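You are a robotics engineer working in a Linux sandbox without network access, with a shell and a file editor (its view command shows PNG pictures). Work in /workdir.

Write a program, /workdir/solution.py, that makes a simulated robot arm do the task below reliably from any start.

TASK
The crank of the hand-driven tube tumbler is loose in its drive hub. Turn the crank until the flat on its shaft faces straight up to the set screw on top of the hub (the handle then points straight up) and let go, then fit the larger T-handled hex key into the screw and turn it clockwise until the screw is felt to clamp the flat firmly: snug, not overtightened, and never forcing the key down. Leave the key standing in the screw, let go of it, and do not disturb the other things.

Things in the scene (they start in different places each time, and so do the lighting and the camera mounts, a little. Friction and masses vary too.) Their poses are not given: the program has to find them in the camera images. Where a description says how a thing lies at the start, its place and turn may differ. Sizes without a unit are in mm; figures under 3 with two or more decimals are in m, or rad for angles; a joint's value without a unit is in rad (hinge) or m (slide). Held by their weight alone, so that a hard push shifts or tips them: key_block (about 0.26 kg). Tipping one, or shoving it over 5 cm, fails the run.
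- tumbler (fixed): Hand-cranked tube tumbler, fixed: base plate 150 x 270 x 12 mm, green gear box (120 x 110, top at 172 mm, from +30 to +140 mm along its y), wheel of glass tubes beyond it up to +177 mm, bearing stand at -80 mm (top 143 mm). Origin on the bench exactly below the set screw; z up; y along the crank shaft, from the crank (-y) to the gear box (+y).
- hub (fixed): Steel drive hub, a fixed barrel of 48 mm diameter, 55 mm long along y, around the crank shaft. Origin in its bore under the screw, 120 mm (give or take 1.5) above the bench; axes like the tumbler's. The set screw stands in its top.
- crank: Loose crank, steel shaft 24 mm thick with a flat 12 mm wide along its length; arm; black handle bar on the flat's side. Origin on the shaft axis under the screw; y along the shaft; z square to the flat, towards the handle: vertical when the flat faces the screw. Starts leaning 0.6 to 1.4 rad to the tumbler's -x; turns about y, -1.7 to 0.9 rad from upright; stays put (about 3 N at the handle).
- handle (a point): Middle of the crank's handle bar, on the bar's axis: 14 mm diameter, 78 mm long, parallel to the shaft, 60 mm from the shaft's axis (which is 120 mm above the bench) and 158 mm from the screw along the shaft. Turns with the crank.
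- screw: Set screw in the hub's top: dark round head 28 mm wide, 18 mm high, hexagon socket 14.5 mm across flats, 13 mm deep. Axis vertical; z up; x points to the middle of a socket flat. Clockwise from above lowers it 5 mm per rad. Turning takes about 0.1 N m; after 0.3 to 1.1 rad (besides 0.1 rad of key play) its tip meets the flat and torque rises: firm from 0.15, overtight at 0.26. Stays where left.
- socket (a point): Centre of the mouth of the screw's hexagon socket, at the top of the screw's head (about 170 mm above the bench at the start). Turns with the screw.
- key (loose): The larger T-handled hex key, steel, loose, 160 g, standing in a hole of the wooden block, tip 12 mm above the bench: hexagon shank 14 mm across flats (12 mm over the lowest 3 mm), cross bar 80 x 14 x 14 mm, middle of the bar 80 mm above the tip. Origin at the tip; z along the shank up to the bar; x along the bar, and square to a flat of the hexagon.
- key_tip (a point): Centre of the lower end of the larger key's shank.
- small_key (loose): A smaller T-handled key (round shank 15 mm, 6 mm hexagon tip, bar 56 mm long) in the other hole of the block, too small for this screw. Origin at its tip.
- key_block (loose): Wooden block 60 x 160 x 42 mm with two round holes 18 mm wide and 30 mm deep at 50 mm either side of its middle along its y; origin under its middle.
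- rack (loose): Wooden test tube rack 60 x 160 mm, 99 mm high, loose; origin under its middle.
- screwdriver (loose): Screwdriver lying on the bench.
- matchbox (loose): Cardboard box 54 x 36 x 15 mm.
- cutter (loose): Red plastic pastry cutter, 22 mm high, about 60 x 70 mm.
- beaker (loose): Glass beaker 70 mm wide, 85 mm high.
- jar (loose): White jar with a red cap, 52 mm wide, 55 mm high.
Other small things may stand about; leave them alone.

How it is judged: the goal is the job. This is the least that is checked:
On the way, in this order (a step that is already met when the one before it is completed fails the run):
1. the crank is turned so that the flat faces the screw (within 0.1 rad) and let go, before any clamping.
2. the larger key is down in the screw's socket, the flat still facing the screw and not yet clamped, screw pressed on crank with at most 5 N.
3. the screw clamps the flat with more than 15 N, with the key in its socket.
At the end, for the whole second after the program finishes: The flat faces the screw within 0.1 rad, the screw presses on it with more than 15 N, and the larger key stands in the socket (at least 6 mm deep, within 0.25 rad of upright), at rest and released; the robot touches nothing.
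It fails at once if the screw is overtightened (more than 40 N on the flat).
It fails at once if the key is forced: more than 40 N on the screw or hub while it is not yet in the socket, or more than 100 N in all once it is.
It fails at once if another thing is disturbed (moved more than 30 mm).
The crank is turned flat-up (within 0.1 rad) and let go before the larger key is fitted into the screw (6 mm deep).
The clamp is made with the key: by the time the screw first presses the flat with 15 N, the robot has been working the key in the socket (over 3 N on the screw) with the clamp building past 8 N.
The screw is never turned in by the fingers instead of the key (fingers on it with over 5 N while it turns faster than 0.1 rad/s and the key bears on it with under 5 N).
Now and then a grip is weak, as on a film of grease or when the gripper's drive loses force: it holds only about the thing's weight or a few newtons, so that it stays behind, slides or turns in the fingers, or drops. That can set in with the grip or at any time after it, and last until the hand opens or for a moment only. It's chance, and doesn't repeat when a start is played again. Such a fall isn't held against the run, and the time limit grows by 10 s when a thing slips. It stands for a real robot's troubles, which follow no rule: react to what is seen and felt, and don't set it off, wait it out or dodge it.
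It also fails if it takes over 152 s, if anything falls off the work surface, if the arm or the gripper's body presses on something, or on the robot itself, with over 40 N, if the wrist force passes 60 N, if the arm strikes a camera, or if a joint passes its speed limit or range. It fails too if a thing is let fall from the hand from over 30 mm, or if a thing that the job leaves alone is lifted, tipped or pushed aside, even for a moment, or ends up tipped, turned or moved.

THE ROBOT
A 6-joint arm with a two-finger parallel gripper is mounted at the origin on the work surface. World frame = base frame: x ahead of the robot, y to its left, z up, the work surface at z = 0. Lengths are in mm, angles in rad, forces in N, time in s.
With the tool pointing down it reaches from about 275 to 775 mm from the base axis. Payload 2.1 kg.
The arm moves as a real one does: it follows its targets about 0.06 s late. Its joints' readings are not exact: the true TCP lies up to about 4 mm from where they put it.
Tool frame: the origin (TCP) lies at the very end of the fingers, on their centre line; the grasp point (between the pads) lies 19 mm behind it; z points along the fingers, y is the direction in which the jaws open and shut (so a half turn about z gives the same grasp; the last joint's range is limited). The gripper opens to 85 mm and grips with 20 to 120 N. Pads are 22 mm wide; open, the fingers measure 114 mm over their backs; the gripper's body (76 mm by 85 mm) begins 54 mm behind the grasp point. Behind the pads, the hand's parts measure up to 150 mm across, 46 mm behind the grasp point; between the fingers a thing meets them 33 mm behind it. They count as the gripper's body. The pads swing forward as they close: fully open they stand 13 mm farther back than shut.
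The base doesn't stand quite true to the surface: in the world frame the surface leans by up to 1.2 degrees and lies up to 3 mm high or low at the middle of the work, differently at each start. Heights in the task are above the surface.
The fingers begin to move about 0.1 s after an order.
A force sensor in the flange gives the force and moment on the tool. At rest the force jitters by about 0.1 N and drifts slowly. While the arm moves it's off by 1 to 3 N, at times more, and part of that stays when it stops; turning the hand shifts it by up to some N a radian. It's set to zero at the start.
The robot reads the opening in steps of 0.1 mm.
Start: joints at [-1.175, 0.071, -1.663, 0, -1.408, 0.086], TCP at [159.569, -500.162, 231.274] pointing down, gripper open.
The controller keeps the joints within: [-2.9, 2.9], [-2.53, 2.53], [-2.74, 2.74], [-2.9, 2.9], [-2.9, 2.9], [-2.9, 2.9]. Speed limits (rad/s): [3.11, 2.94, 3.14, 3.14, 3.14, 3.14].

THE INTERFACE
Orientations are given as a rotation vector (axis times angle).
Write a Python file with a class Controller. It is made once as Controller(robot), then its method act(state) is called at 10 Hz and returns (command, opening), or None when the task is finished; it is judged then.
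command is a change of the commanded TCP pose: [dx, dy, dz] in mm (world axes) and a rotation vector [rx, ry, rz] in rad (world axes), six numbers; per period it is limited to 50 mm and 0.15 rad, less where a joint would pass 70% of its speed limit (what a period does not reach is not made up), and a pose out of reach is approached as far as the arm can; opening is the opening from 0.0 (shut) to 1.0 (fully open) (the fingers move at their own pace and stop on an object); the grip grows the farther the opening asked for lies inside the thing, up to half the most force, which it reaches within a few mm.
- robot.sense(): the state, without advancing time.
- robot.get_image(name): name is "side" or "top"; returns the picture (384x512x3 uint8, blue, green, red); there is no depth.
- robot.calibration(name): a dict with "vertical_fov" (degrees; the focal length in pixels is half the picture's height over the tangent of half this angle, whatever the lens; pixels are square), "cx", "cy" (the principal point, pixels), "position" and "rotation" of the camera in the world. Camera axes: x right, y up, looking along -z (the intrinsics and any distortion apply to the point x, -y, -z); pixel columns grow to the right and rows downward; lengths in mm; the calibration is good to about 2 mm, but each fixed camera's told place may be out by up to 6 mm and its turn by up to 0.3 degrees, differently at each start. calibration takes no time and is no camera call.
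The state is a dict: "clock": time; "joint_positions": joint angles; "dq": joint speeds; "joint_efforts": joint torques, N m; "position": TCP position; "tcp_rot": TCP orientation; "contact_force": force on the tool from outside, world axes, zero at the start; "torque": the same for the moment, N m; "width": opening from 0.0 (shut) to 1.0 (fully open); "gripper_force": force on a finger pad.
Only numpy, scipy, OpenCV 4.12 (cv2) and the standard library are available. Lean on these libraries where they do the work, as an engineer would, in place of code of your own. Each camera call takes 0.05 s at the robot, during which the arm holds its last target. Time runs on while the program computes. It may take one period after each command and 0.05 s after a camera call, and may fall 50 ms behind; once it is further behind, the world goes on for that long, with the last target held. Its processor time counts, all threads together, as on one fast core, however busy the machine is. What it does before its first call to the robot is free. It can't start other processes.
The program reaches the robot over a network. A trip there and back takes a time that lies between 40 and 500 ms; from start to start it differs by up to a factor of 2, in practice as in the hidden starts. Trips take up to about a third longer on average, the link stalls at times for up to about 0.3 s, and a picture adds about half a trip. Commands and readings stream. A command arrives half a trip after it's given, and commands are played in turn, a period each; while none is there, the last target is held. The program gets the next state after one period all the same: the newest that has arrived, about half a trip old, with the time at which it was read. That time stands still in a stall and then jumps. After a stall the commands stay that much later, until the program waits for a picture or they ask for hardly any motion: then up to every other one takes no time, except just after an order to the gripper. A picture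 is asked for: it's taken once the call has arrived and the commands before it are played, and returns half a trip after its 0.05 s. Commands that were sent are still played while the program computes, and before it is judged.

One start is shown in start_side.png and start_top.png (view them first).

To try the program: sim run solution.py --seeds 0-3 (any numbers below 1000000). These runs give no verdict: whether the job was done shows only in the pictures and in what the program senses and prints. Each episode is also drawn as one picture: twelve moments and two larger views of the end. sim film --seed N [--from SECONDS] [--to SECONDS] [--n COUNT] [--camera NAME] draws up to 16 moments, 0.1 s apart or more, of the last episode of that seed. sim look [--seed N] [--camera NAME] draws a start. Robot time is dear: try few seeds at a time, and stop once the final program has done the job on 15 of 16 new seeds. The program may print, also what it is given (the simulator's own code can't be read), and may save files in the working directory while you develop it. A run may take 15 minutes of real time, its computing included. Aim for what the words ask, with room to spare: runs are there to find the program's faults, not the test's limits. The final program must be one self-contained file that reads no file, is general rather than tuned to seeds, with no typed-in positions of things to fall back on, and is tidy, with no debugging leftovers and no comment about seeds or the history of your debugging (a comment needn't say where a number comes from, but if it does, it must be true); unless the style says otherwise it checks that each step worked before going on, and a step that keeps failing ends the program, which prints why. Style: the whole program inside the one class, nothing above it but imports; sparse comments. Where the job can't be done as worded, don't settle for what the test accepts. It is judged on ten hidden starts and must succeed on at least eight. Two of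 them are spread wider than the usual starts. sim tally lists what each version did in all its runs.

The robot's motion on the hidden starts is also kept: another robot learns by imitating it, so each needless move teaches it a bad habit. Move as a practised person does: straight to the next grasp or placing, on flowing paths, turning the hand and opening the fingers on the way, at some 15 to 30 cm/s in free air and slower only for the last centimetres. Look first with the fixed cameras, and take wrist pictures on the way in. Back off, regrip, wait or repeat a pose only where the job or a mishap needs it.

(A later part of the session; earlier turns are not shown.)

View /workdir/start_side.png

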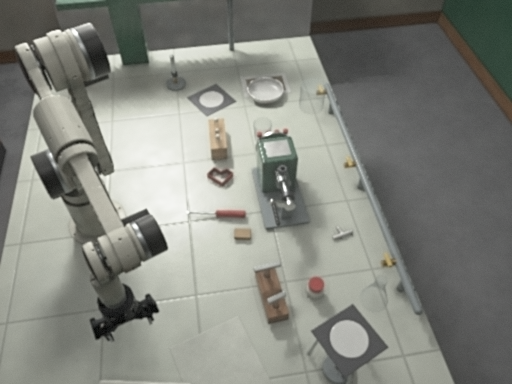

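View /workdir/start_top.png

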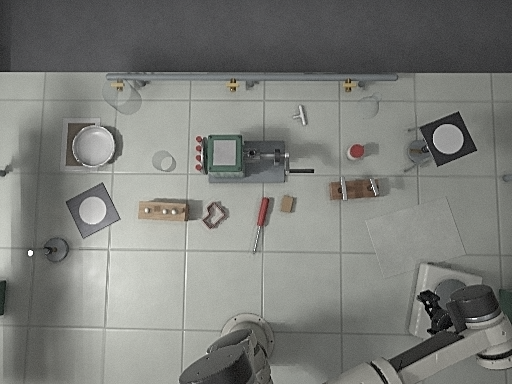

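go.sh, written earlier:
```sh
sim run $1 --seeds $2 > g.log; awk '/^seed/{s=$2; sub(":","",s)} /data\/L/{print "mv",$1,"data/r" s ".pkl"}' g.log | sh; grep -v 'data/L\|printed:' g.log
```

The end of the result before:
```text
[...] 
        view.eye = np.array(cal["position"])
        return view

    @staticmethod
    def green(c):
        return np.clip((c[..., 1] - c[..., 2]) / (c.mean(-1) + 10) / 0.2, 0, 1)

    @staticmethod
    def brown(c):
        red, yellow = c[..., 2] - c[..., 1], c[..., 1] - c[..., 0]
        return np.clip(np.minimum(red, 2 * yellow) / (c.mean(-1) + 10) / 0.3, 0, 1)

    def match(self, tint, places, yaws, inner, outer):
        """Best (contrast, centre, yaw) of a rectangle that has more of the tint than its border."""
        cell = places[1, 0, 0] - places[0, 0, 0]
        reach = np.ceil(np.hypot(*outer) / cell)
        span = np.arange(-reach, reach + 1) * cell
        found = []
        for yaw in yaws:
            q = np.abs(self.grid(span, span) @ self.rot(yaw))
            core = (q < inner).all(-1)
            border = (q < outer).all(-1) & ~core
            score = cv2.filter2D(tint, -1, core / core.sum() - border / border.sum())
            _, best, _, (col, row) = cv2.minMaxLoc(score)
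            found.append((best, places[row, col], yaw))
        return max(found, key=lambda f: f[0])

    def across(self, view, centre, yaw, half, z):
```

```bash
cd /workdir; python3 - <<'E'
s=open('ctl.py').read()
def rep(a,b):
    global s
    assert s.count(a)==1,(a,s.count(a));s=s.replace(a,b)
rep("start, caught_at, way = self.yaw, None, -1","start, caught_at, way, twists = self.yaw, None, -1, [0] * 7")
rep('''            if caught_at is None:
                if self.twist > 0.055:''','''            twists.append(self.twist)
            if caught_at is None:
                if self.twist > 0.055 or np.mean(twists[-7:]) > 0.035:''')
rep("self.yaw += 0.016 * way * self.resting","self.yaw += 0.016 * way * (self.resting and abs(self.yaw - self.hand_yaw) < 0.12)")
open('ctl.py','w').write(s)
E
python3 mk.py; cat dev.py - > emu_dev.py <<'E'
_D=Controller
class Controller(_D):
    def sink_key(s):
        yield from super().sink_key()
        print('-- as if straight in')
        yield from s.find_socket()
        yield from s.seat_key()
        yield from super().sink_key()
E
sh go.sh emu_dev.py 11,27 | grep -v drawn; python3 sm.py 11 11; python3 sm.py 27 27
```

```text
seed 11: ran (42.29 s, 0.6 s of it while the program computed)
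  peaks : {'wrist_N': 21.3, 'joint_speed': 0.48}
    felt -0.25 [ 1.   -0.01] z 154 w 14.4 push -2.07 [-7.  -1.5]
    lean after 0.010000000000000786 True
    touch [ 0.2 -0.2 -1.2]
    r 1.3 mouth [-0.4 -0.4] -1.9
    turned 0.62
    seat [ -1.2  -0.4 -13.5] depth 12.3
    -- as if straight in
    touch [ -1.2  -0.4 -13.5]
    r 2.8 mouth [-1.4 -0.2] -0.1
    caught
    was in
    turned 0.02
    seat [ -0.8  -0.3 -14.2] depth 0.6
    Screw snug after 0.61 rad: torque rose from 0.10 to 0.22 N m.
    run 0.104 E 0.218 turn 0.61
    Done; the handle is 0.01 rad from upright.
seed 27: ran (42.7 s, 0.57 s of it while the program computed)
  peaks : {'wrist_N': 21.82, 'joint_speed': 0.43}
    felt -2.72 [ 1.   -0.07] z 143 w 18.9 push -4.94 [ 4. -4.]
    lean after -0.01999999999999924 True
    touch [ 0.2 -0.2  0.1]
    r 1.8 mouth [ 1.  -1.1] -2.1
    caught
    turned -0.17
    seat [ 1.1 -0.3 -9.8] depth 9.8
    -- as if straight in
    touch [ 1.1 -0.3 -9.8]
    r 2.6 mouth [ 1.  -0.6] 0.0
    caught
    was in
    turned -0.08
    seat [  1.1  -0.6 -10.4] depth 0.7
    Screw snug after 0.49 rad: torque rose from 0.10 to 0.22 N m.
    run 0.100 E 0.218 turn 0.49
    Done; the handle is 0.02 rad from upright.
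2 run
11 close 1.9s/2N crank 1.9s/20N kclose 1.3s/5N down 2.7s/2N search 3.2s/17N align 9.0s/16N sink 2.8s/21N turn 3.7s/23N | Mz 0.184 E 0.230 depth 0.1 alignMz 0.09
27 close 2.1s/18N crank 2.1s/23N kclose 1.2s/5N down 3.1s/2N search 3.3s/19N align 7.3s/14N sink 2.8s/19N turn 4.1s/21N | Mz 0.192 E 0.229 depth 0.1 alignMz 0.10
```

```bash
cd /workdir; grep -n "#D\|self.tag\|dbg\|seed" solution.py; sh go.sh solution.py 500-515; cp g.log final1.log
```

```text
seed 500: ran (37.83 s, 0.48 s of it while the program computed)
  peaks : {'wrist_N': 23.65, 'joint_speed': 0.41}
    Screw snug after 0.84 rad: torque rose from 0.10 to 0.21 N m.
    Done; the handle is 0.02 rad from upright.
seed 501: ran (48.16 s, 0.47 s of it while the program computed)
  peaks : {'wrist_N': 16.91, 'joint_speed': 0.3}
    Screw snug after 0.66 rad: torque rose from 0.11 to 0.22 N m.
    Done; the handle is 0.01 rad from upright.
seed 502: ran (42.08 s, 0.47 s of it while the program computed)
  peaks : {'wrist_N': 12.46, 'joint_speed': 0.38}
    Screw snug after 1.04 rad: torque rose from 0.09 to 0.23 N m.
    Done; the handle is 0.01 rad from upright.
seed 503: ran (42.58 s, 0.47 s of it while the program computed)
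  peaks : {'wrist_N': 19.44, 'joint_speed': 0.46}
    Screw snug after 1.08 rad: torque rose from 0.10 to 0.21 N m.
    Done; the handle is 0.00 rad from upright.
seed 504: ran (42.23 s, 0.44 s of it while the program computed)
  peaks : {'wrist_N': 19.19, 'joint_speed': 0.27}
    Screw snug after 1.12 rad: torque rose from 0.10 to 0.24 N m.
    Done; the handle is 0.00 rad from upright.
seed 505: stopped at 12.61 s: the arm or the gripper's body pressed on something with over 40 N (gripper body on tumbler_c5) (12.61 s, 0.52 s of it while the program computed)
  peaks : {'wrist_N': 32.9, 'joint_speed': 0.24}
seed 506: ran (42.66 s, 0.43 s of it while the program computed)
  peaks : {'wrist_N': 16.25, 'joint_speed': 0.38}
    Screw snug after 0.91 rad: torque rose from 0.09 to 0.20 N m.
    Done; the handle is 0.01 rad from upright.
seed 507: ran (37.94 s, 0.47 s of it while the program computed)
  peaks : {'wrist_N': 15.39, 'joint_speed': 0.47}
    Screw snug after 1.01 rad: torque rose from 0.09 to 0.21 N m.
    Done; the handle is 0.01 rad from upright.
seed 508: ran (32.86 s, 0.47 s of it while the program computed)
  peaks : {'wrist_N': 18.34, 'joint_speed': 0.4}
    Screw snug after 1.01 rad: torque rose from 0.11 to 0.22 N m.
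    Done; the handle is 0.02 rad from upright.
seed 509: ran (46.43 s, 0.52 s of it while the program computed)
  peaks : {'wrist_N': 15.55, 'joint_speed': 0.44}
    Screw snug after 0.70 rad: torque rose from 0.09 to 0.23 N m.
    Done; the handle is 0.01 rad from upright.
seed 510: ran (38.03 s, 0.44 s of it while the program computed)
  peaks : {'wrist_N': 20.26, 'joint_speed': 0.38}
    Screw snug after 0.73 rad: torque rose from 0.11 to 0.23 N m.
    Done; the handle is 0.01 rad from upright.
seed 511: ran (45.37 s, 0.49 s of it while the program computed)
  peaks : {'wrist_N': 18.3, 'joint_speed': 0.23}
    Screw snug after 0.67 rad: torque rose from 0.10 to 0.22 N m.
    Done; the handle is 0.01 rad from upright.
seed 512: ran (50.88 s, 0.46 s of it while the program computed)
  peaks : {'wrist_N': 26.4, 'joint_speed': 0.45}
    Screw snug after 1.05 rad: torque rose from 0.10 to 0.23 N m.
    Done; the handle is 0.02 rad from upright.
seed 513: ran (38.43 s, 0.49 s of it while the program computed)
  peaks : {'wrist_N': 20.3, 'joint_speed': 0.37}
    Screw snug after 0.71 rad: torque rose from 0.10 to 0.23 N m.
    Done; the handle is 0.02 rad from upright.
seed 514: ran (43.8 s, 0.46 s of it while the program computed)
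  peaks : {'wrist_N': 23.58, 'joint_speed': 0.48}
    Screw snug after 1.00 rad: torque rose from 0.10 to 0.21 N m.
    Done; the handle is 0.01 rad from upright.
seed 515: ran (38.71 s, 0.47 s of it while the program computed)
  peaks : {'wrist_N': 14.02, 'joint_speed': 0.43}
    Screw snug after 1.17 rad: torque rose from 0.10 to 0.23 N m.
    Done; the handle is 0.00 rad from upright.
seed 500 drawn, picture: /workdir/pics/film_107_500.png
seed 501 drawn, picture: /workdir/pics/film_107_501.png
seed 502 drawn, picture: /workdir/pics/film_107_502.png
seed 503 drawn, picture: /workdir/pics/film_107_503.png
seed 504 drawn, picture: /workdir/pics/film_107_504.png
seed 505 drawn, picture: /workdir/pics/film_107_505.png
seed 506 drawn, picture: /workdir/pics/film_107_506.png
seed 507 drawn, picture: /workdir/pics/film_107_507.png
seed 508 drawn, picture: /workdir/pics/film_107_508.png
seed 509 drawn, picture: /workdir/pics/film_107_509.png
seed 510 drawn, picture: /workdir/pics/film_107_510.png
seed 511 drawn, picture: /workdir/pics/film_107_511.png
seed 512 drawn, picture: /workdir/pics/film_107_512.png
seed 513 drawn, picture: /workdir/pics/film_107_513.png
seed 514 drawn, picture: /workdir/pics/film_107_514.png
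seed 515 drawn, picture: /workdir/pics/film_107_515.png
16 run
```

View /workdir/pics/film_107_505.png

```bash
cd /workdir; sim run grab.py --seeds 505 > g.log; awk '/^seed/{s=$2; sub(":","",s)} /data\/g/{print "mv",$1,"data/s" s ".pkl"}' g.log | sh
cat > t8.py <<'E'
from t1 import *
import dev
def rel(i,k,s,h,y):
    p=(k-s)@dev._C.rot(h);d=np.linalg.norm(np.maximum(np.abs(p-[0,103.5])-[60,73.5],0))
    if d<135:print(i,p.round(),'%.2f'%(y-h),'dist %.0f'%d)
for i in [*range(36),505]:
    r=Rb(load(i));r.sense=lambda:r.d['st'];v=dev._C(r);v.survey();rel(i,v.key_xy,v.screw_xy,v.heading,v.key_yaw)
d=r.d
cv2.imwrite('pics/a.png',grid([crop(d['im'][n][0],proj(d['cal'][n],[*(v.key_xy+v.lid_xy)/2,100]),110,110,7) for n in('top','side')],2))
for i in range(100,107):
    v=L(i)[2];rel(i,v['key_xy'],v['screw_xy'],v['heading'],v['key_yaw'])
E
python3 t8.py
```

View /workdir/pics/a.png

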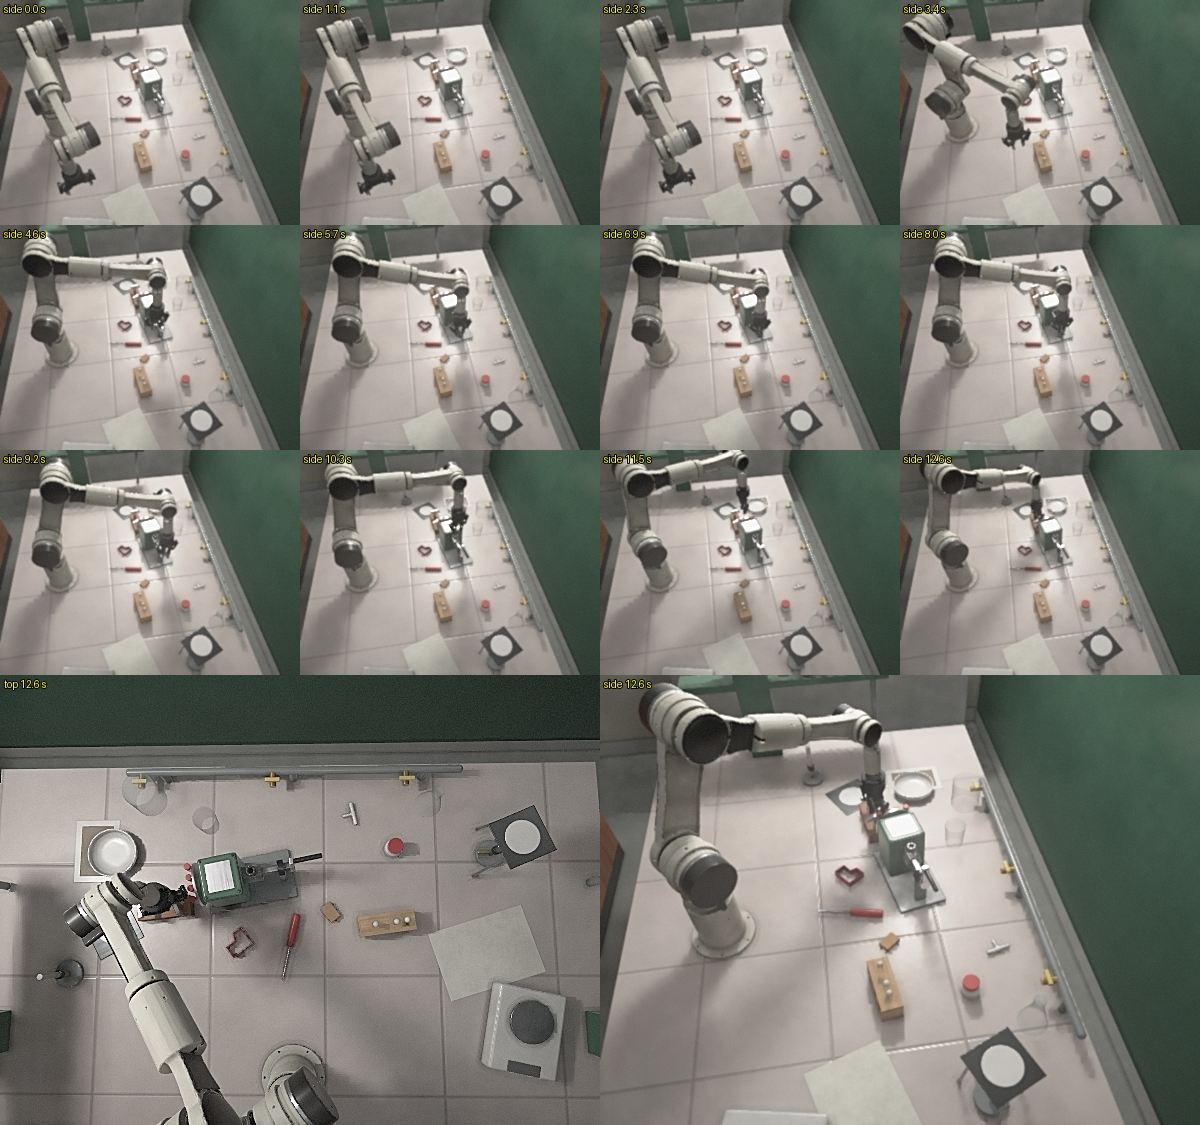

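```text
12 [-152.  245.] 0.08 dist 114
14 [-172.  218.] -0.44 dist 119
22 [-144.  252.] -0.45 dist 113
28 [-176.  214.] 0.22 dist 122
29 [-143.  175.] -0.18 dist 83
505 [-37. 239.] 0.30 dist 62
106 [-166.  206.] 0.50 dist 110
```

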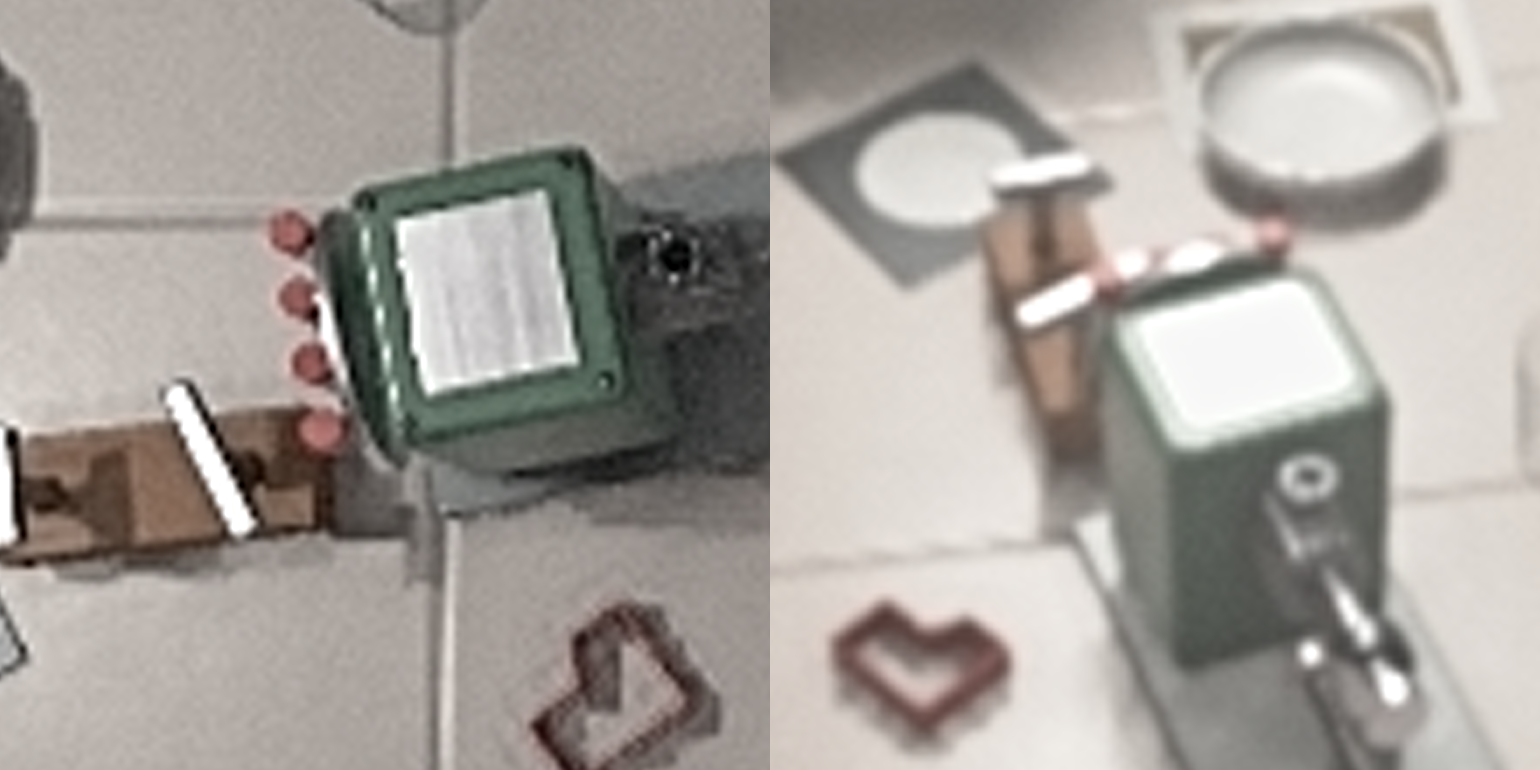

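```bash
cd /workdir; python3 - <<'E'
s=open('ctl.py').read()
def rep(a,b):
    global s
    assert s.count(a)==1,(a,s.count(a));s=s.replace(a,b)
rep('''        self.gap = 24 + 6 * doubt
''','''        # Close to the tumbler the hand comes in askew, and the jaws turn the key in its round hole.
        skew = max(np.arange(-11, 12) / 10, key=lambda a: min(self.clearance(self.key_yaw + a), 9) - abs(a))
        print('skew',skew,'clear %.0f'%self.clearance(self.key_yaw+skew)) #D
        self.gap = min(14 / np.cos(skew) + 22 * abs(np.tan(skew)) + 10 + 6 * doubt, 85)
''')
rep("(self.key_yaw + 1.9)","(self.key_yaw + skew + 1.9)")
rep("if doubt > 2.8:","if doubt > 2.8 and skew == 0:")
rep("    def carry_key",'''    def clearance(self, yaw):
        """Room between the tumbler and the hand's body when it takes the key at this yaw."""
        knuckles = self.grid([-18, 18], np.linspace(-75, 75, 21)).reshape(-1, 2)
        body = [43 * self.rot(a)[0] for a in np.linspace(0, 2 * np.pi, 24)]
        hand = (np.vstack([knuckles, body]) @ self.rot(yaw).T + self.key_xy - self.screw_xy) @ self.rot(self.heading)
        gear_and_wheel, crank = ((0, 103.5), (65, 73.5)), ((0, -84), (25, 114))
        return min((np.abs(hand - middle) - half).max(1).min() for middle, half in (gear_and_wheel, crank))

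    def carry_key''')
rep("self.gap = max(self.gap - 2.5, 6)","self.gap = max(self.gap - (2.5 if self.gap < 40 else 4), 6)")
open('ctl.py','w').write(s)
E
python3 mk.py; sh go.sh dev.py 29,505; python3 t7.py "[29,505]"; python3 sm.py 505 505
```

```text
seed 29: ran (33.8 s, 0.44 s of it while the program computed)
  peaks : {'wrist_N': 18.29, 'joint_speed': 0.43}
    felt -0.43 [ 0.98 -0.18] z 170 w 14.1 push -3.92 [ 1. -1.]
    skew 0.0 clear 35
    lean after -0.009999999999999232 True
    touch [ 0.2 -0.2  4. ]
    r 1.5 mouth [ 1. -0.] -2.0
    turned 0.16
    seat [ 2.5  0.6 -9.4] depth 13.3
    Screw snug after 0.52 rad: torque rose from 0.12 to 0.24 N m.
    run 0.121 E 0.238 turn 0.52
    Done; the handle is 0.01 rad from upright.
seed 505: ran (40.27 s, 0.52 s of it while the program computed)
  peaks : {'wrist_N': 20.92, 'joint_speed': 0.42}
    felt -2.49 [0.98 0.19] z 165 w 19.6 push -0.88 [1.5 7. ]
    skew 0.8 clear 12
    lean after -0.009999999999999232 True
    touch [ 0.1 -0.2 -0.4]
    r 2.9 mouth [0.2 0.7] -1.3
    turned 0.42
    seat [  0.2  -0.1 -10.6] depth 10.3
    Screw snug after 0.65 rad: torque rose from 0.10 to 0.21 N m.
    run 0.096 E 0.211 turn 0.65
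    Done; the handle is 0.01 rad from upright.
seed 29 drawn, picture: /workdir/pics/film_110_29.png
seed 505 drawn, picture: /workdir/pics/film_110_505.png
2 run
29 [ 1.7 -0.1 -0.7] key [520. 249.] -0.35 screw [629.  51.] dz 4.0 w 12.6
505 [-0.6 -0.2 -0.6] key [502. 345.] 0.50 screw [585. 118.] dz -0.4 w 12.6
505 close 2.1s/14N crank 1.7s/21N kclose 2.0s/5N down 2.6s/1N search 3.1s/15N align 3.7s/15N sink 2.0s/5N turn 5.4s/17N | Mz 0.177 E 0.223 depth 10.0 alignMz 0.02
```

```bash
cd /workdir; grep -n "#D\|self.tag\|dbg\|seed" solution.py; sh go.sh solution.py 7000-7015 | grep -v drawn; python3 - <<'E'
from util import *
import glob
fs=sorted(glob.glob('pics/film_*_70??.png'))
cv2.imwrite('pics/a.png',grid([cv2.resize(cv2.imread(f)[730:1070,800:1060],None,fx=1.5,fy=1.5,interpolation=cv2.INTER_CUBIC) for f in fs],4))
cv2.imwrite('pics/b.png',grid([cv2.resize(cv2.imread(f)[27:197,100:230],None,fx=3,fy=3,interpolation=cv2.INTER_CUBIC) for f in fs],4))
E
sim tally
```

View /workdir/pics/a.png

View /workdir/pics/b.png

```text
seed 7000: ran (44.05 s, 0.45 s of it while the program computed)
  peaks : {'wrist_N': 34.34, 'joint_speed': 0.41}
    Screw snug after 0.93 rad: torque rose from 0.09 to 0.21 N m.
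    Done; the handle is 0.00 rad from upright.
seed 7001: ran (53.79 s, 0.51 s of it while the program computed)
  peaks : {'wrist_N': 19.91, 'joint_speed': 0.49}
    Screw snug after 0.78 rad: torque rose from 0.12 to 0.26 N m.
    Done; the handle is 0.01 rad from upright.
seed 7002: ran (39.22 s, 0.47 s of it while the program computed)
  peaks : {'wrist_N': 13.34, 'joint_speed': 0.42}
    Screw snug after 0.94 rad: torque rose from 0.10 to 0.22 N m.
    Done; the handle is 0.00 rad from upright.
seed 7003: ran (32.72 s, 0.46 s of it while the program computed)
  peaks : {'wrist_N': 15.13, 'joint_speed': 0.41}
    Screw snug after 0.58 rad: torque rose from 0.11 to 0.24 N m.
    Done; the handle is 0.02 rad from upright.
seed 7004: ran (45.46 s, 0.57 s of it while the program computed)
  peaks : {'wrist_N': 32.51, 'joint_speed': 0.36}
    The grip is weak; gripping again.
    Screw snug after 0.89 rad: torque rose from 0.10 to 0.23 N m.
    Done; the handle is 0.01 rad from upright.
seed 7005: ran (38.06 s, 0.47 s of it while the program computed)
  peaks : {'wrist_N': 22.09, 'joint_speed': 0.46}
    Screw snug after 0.75 rad: torque rose from 0.10 to 0.23 N m.
    Done; the handle is 0.01 rad from upright.
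seed 7006: ran (35.93 s, 0.44 s of it while the program computed)
  peaks : {'wrist_N': 21.27, 'joint_speed': 0.36}
    Screw snug after 0.67 rad: torque rose from 0.10 to 0.22 N m.
    Done; the handle is 0.01 rad from upright.
seed 7007: ran (38.49 s, 0.5 s of it while the program computed)
  peaks : {'wrist_N': 15.49, 'joint_speed': 0.48}
    Screw snug after 0.95 rad: torque rose from 0.10 to 0.22 N m.
    Done; the handle is 0.00 rad from upright.
seed 7008: ran (37.13 s, 0.48 s of it while the program computed)
  peaks : {'wrist_N': 15.75, 'joint_speed': 0.45}
    Screw snug after 0.87 rad: torque rose from 0.11 to 0.22 N m.
    Done; the handle is 0.01 rad from upright.
seed 7009: ran (45.97 s, 0.48 s of it while the program computed)
  peaks : {'wrist_N': 14.1, 'joint_speed': 0.4}
    Screw snug after 1.03 rad: torque rose from 0.11 to 0.23 N m.
    Done; the handle is 0.02 rad from upright.
seed 7010: ran (34.34 s, 0.46 s of it while the program computed)
  peaks : {'wrist_N': 16.06, 'joint_speed': 0.41}
    Screw snug after 0.68 rad: torque rose from 0.11 to 0.21 N m.
    Done; the handle is 0.01 rad from upright.
seed 7011: ran (40.55 s, 0.51 s of it while the program computed)
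  peaks : {'wrist_N': 13.68, 'joint_speed': 0.39}
    Screw snug after 1.12 rad: torque rose from 0.10 to 0.22 N m.
    Done; the handle is 0.00 rad from upright.
seed 7012: ran (48.62 s, 0.47 s of it while the program computed)
  peaks : {'wrist_N': 17.58, 'joint_speed': 0.37}
    Screw snug after 0.92 rad: torque rose from 0.12 to 0.23 N m.
    Done; the handle is 0.01 rad from upright.
seed 7013: ran (37.85 s, 0.46 s of it while the program computed)
  peaks : {'wrist_N': 18.43, 'joint_speed': 0.47}
    Screw snug after 0.97 rad: torque rose from 0.11 to 0.23 N m.
    Done; the handle is 0.01 rad from upright.
seed 7014: ran (35.31 s, 0.45 s of it while the program computed)
  peaks : {'wrist_N': 16.93, 'joint_speed': 0.4}
    Screw snug after 1.03 rad: torque rose from 0.10 to 0.21 N m.
    Done; the handle is 0.01 rad from upright.
seed 7015: ran (35.01 s, 0.48 s of it while the program computed)
  peaks : {'wrist_N': 14.49, 'joint_speed': 0.41}
    Screw snug after 0.47 rad: torque rose from 0.11 to 0.23 N m.
    Done; the handle is 0.00 rad from upright.
16 run
versions 1-4: 39 runs
version 5, dev.py: 4 runs, on seeds 0-3; peak wrist force 27 N, highest fall 129 mm, largest shift of a thing to be left alone 10 mm
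version 6, dev.py: 3 runs, on seeds 1-3; peak wrist force 27 N, highest fall 0 mm, largest shift of a thing to be left alone 0 mm
version 7, dev.py: 8 runs, on seeds 4-11; peak wrist force 16 N, highest fall 0 mm, largest shift of a thing to be left alone 0 mm
version 8, dev.py: 4 runs, on seeds 4-7; peak wrist force 31 N, highest fall 0 mm, largest shift of a thing to be left alone 3 mm
version 9, dev.py: 12 runs, on seeds 8-19; peak wrist force 32 N, highest fall 0 mm, largest shift of a thing to be left alone 1 mm
version 10, emu_dev.py: 6 runs, on seeds 20-25; peak wrist force 40 N, highest fall 4 mm, largest shift of a thing to be left alone 2 mm
version 11, emu_dev.py: 6 runs, on seeds 9,22,25-28; peak wrist force 28 N, highest fall 1 mm, largest shift of a thing to be left alone 2 mm
version 12, dev.py: 8 runs, on seeds 22,100-106; peak wrist force 20 N, highest fall 0 mm, largest shift of a thing to be left alone 1 mm
version 13, emu_dev.py: 2 runs, on seeds 11,27; peak wrist force 22 N, highest fall 0 mm, largest shift of a thing to be left alone 0 mm
version 14, solution.py: 16 runs, on seeds 500-515; peak wrist force 33 N, highest fall 0 mm, largest shift of a thing to be left alone 1 mm
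version 15, dev.py: 2 runs, on seeds 29,505; peak wrist force 21 N, highest fall 0 mm, largest shift of a thing to be left alone 1 mm
version 16, solution.py as it stands: 16 runs, on seeds 7000-7015; peak wrist force 34 N, highest fall 0 mm, largest shift of a thing to be left alone 1 mm
```

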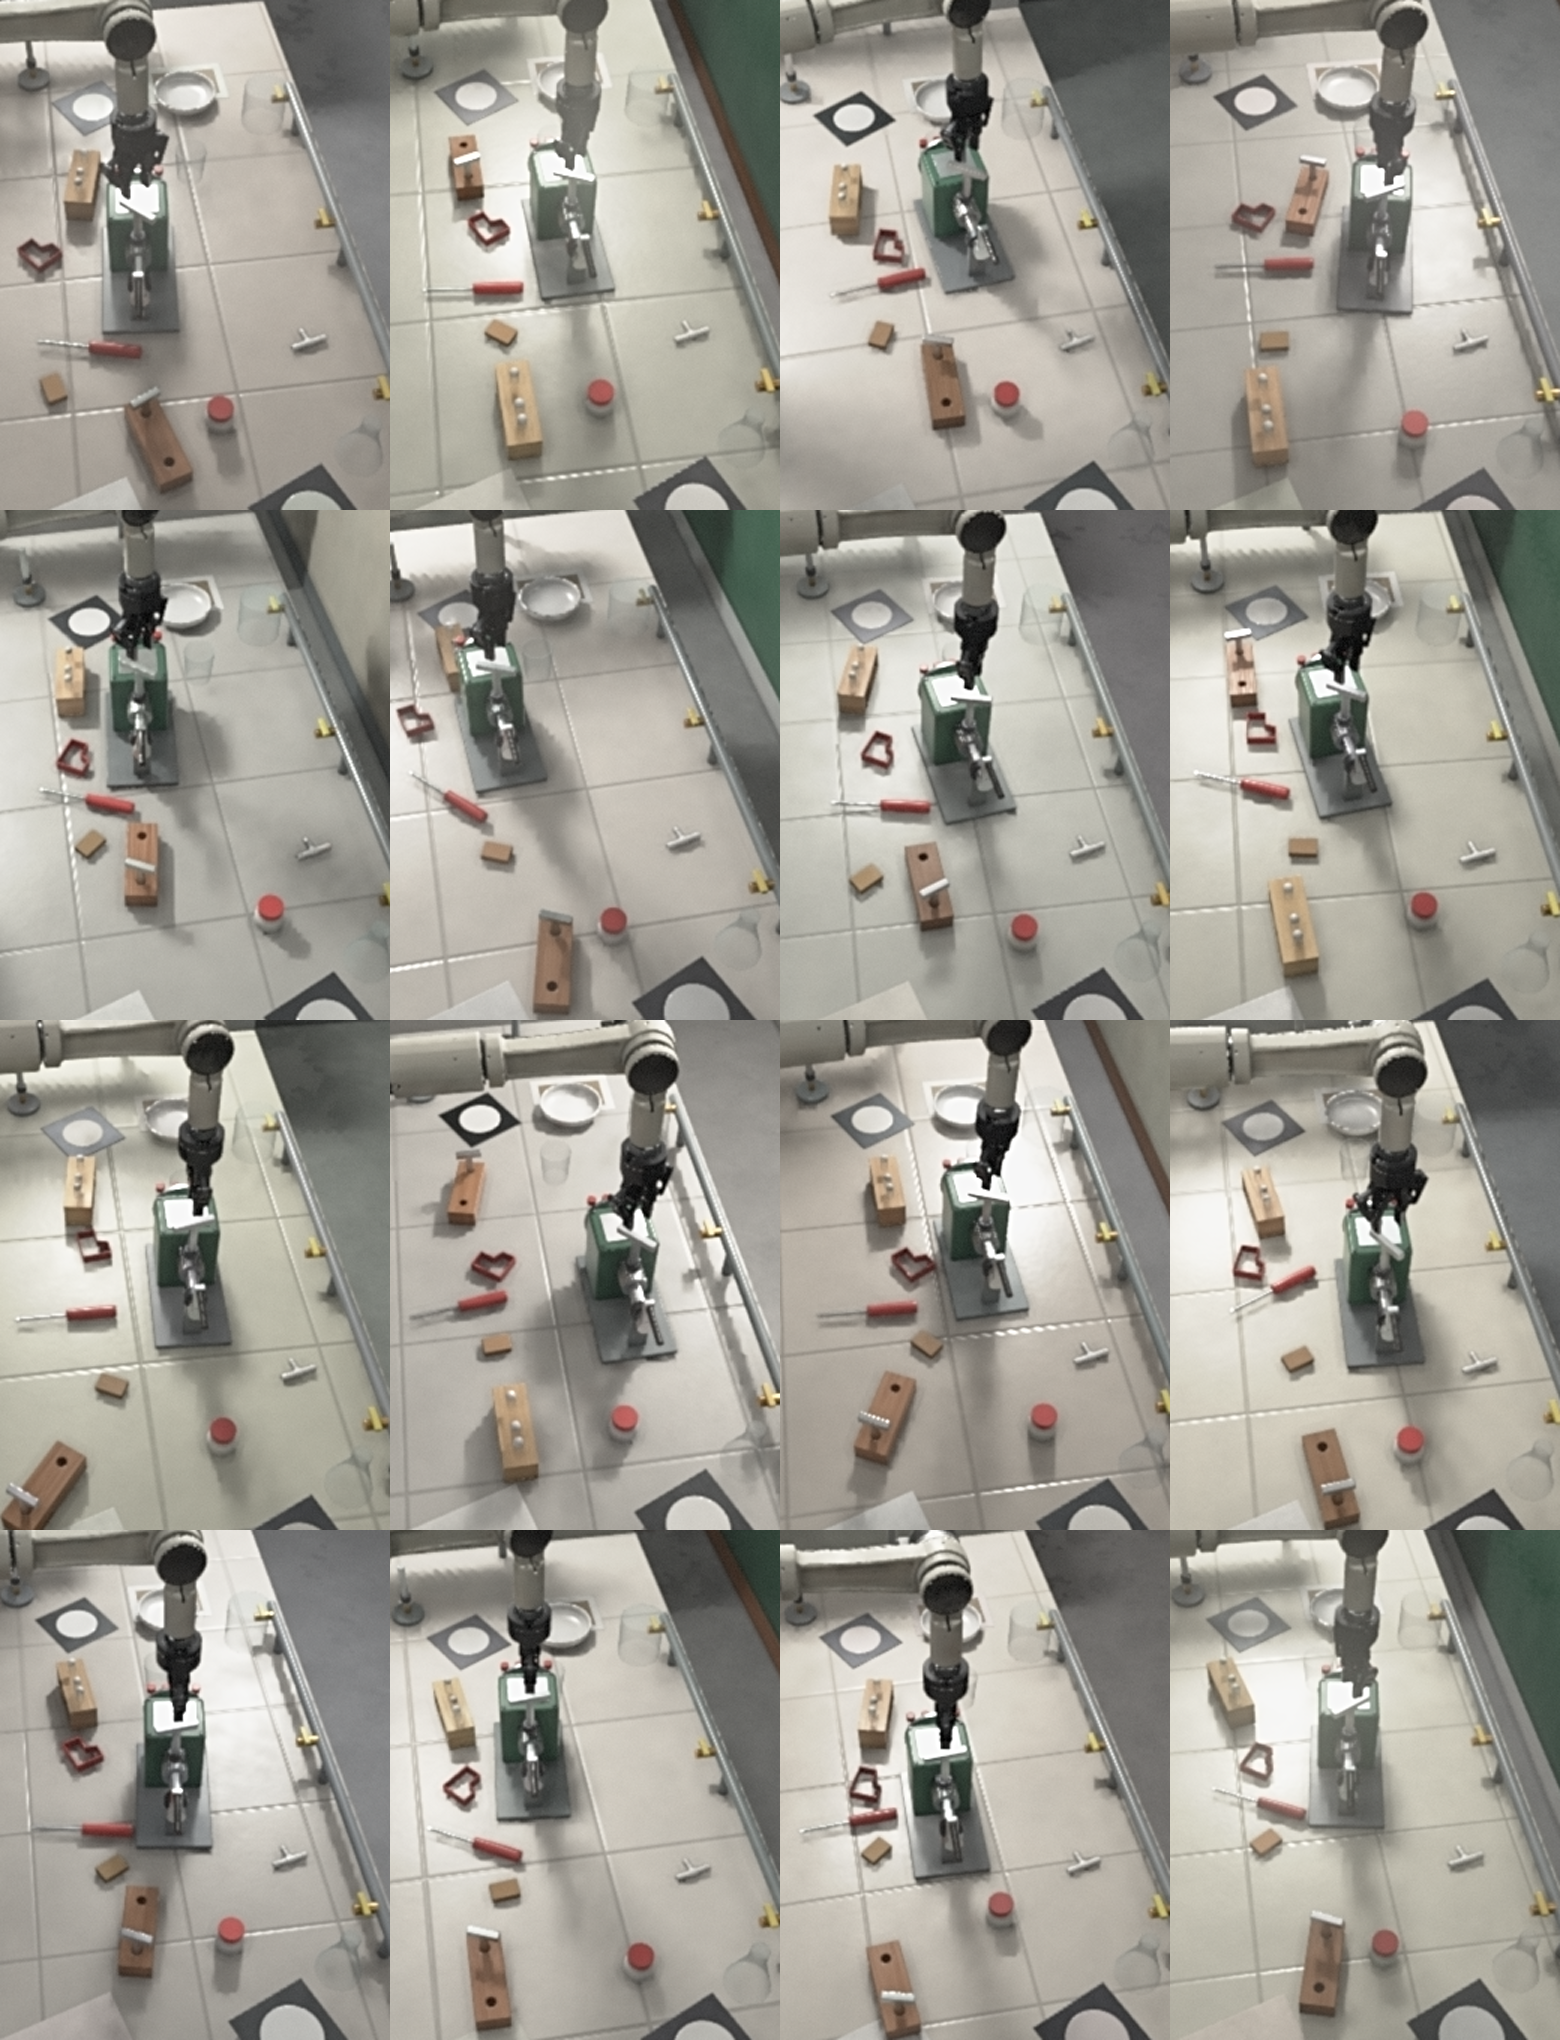

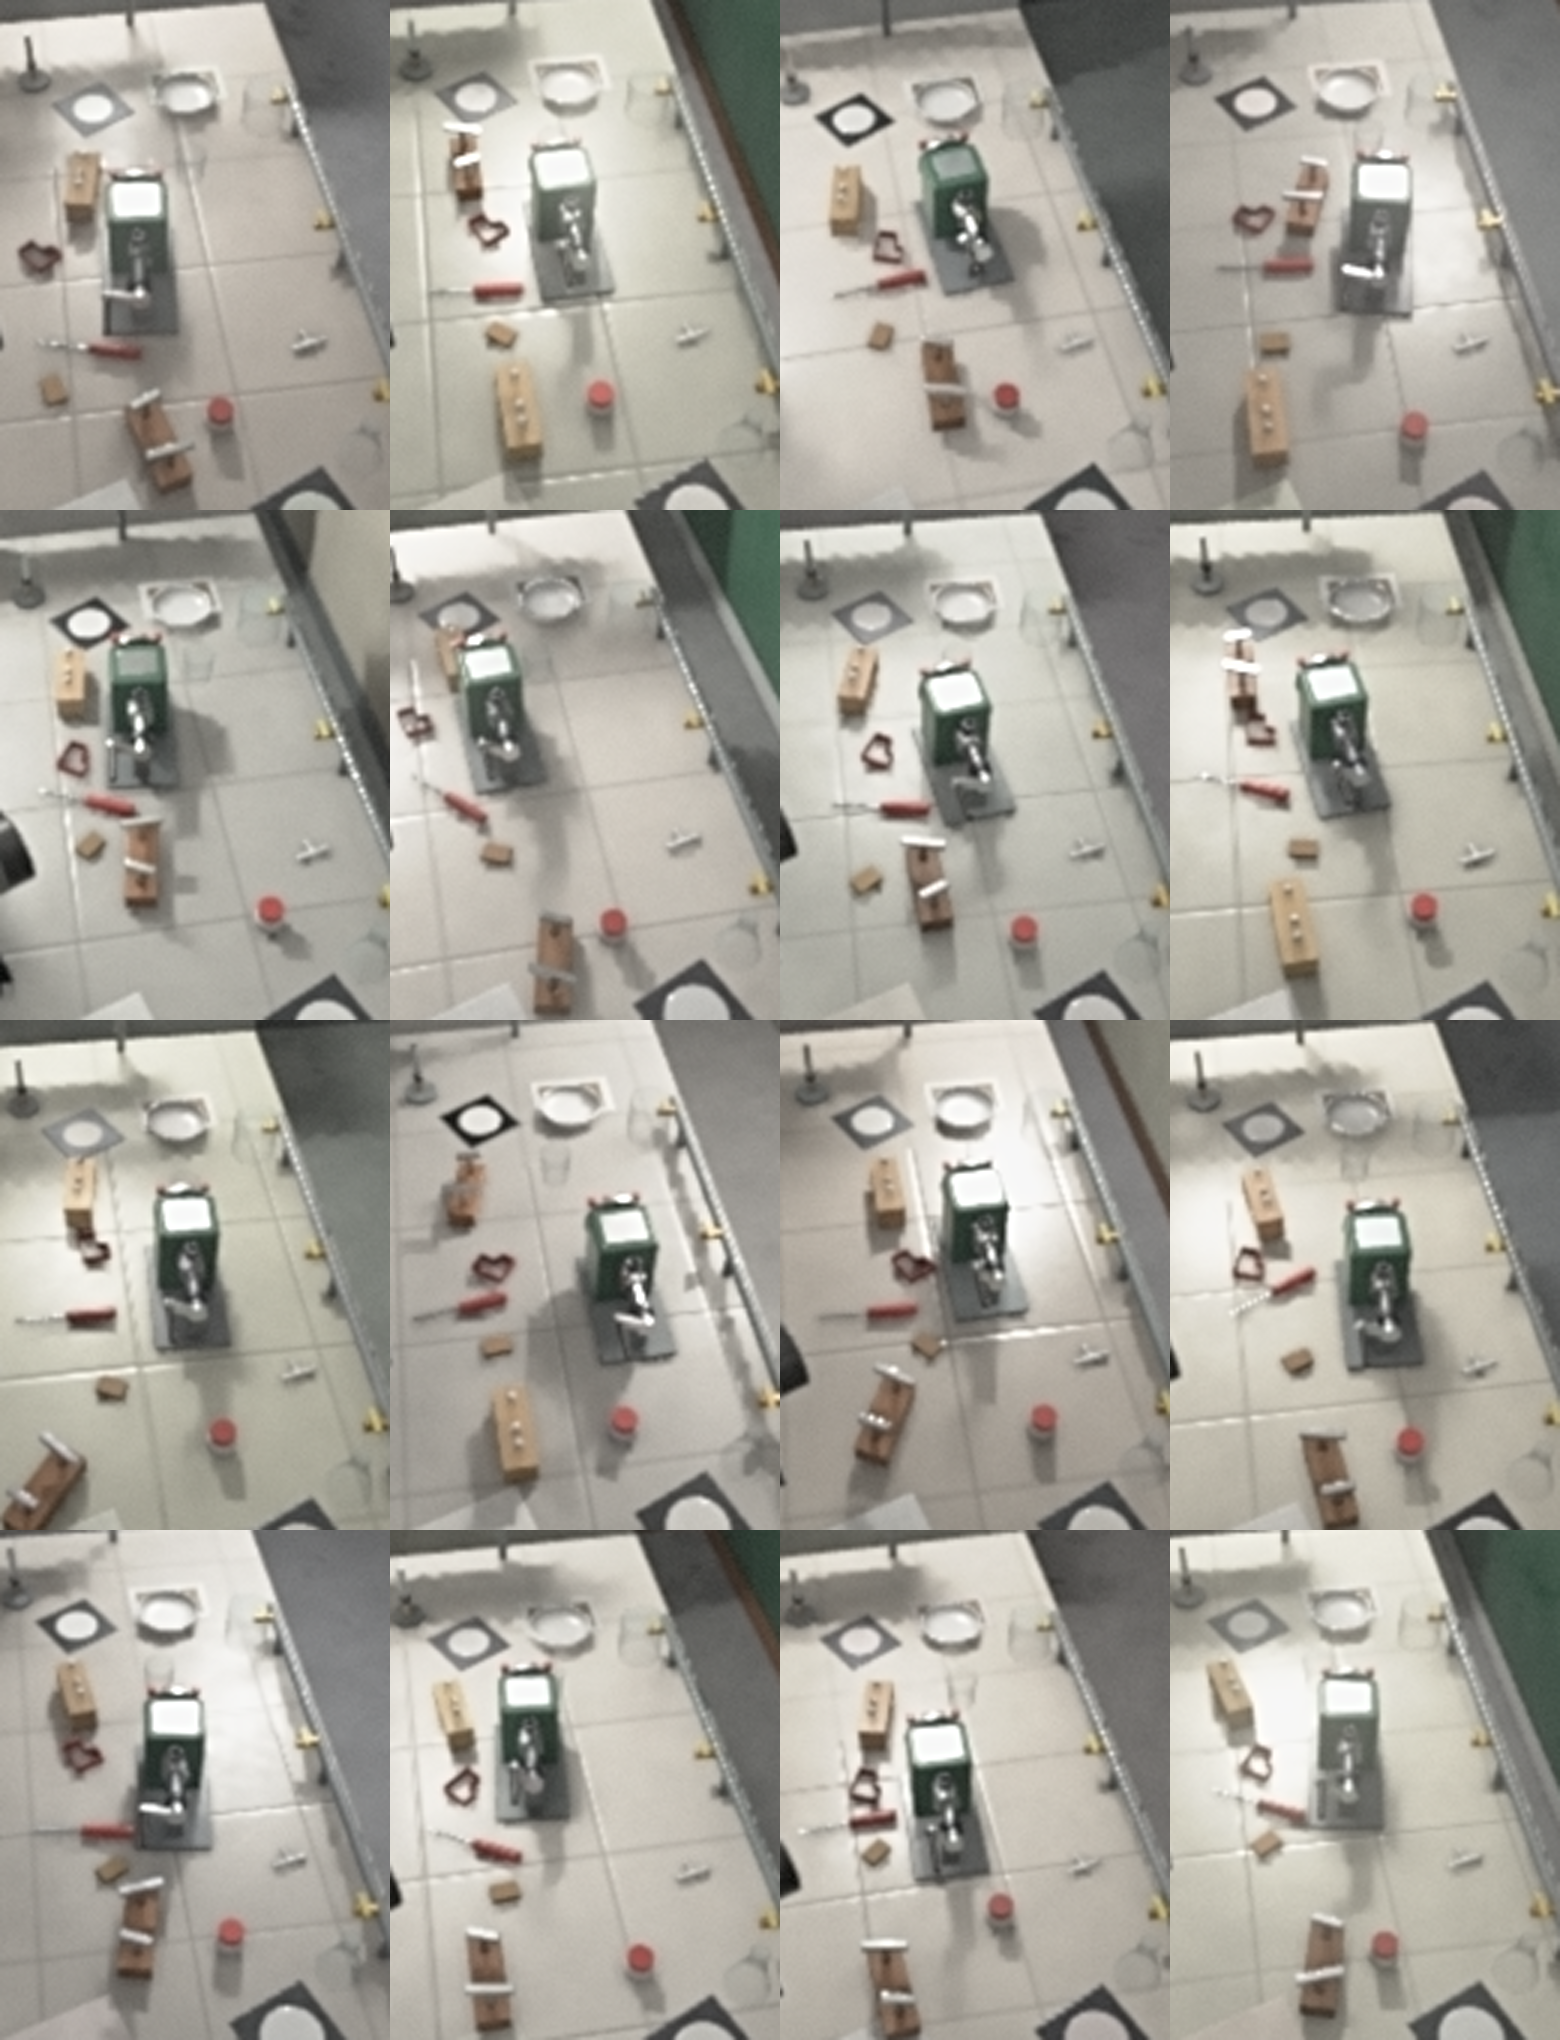

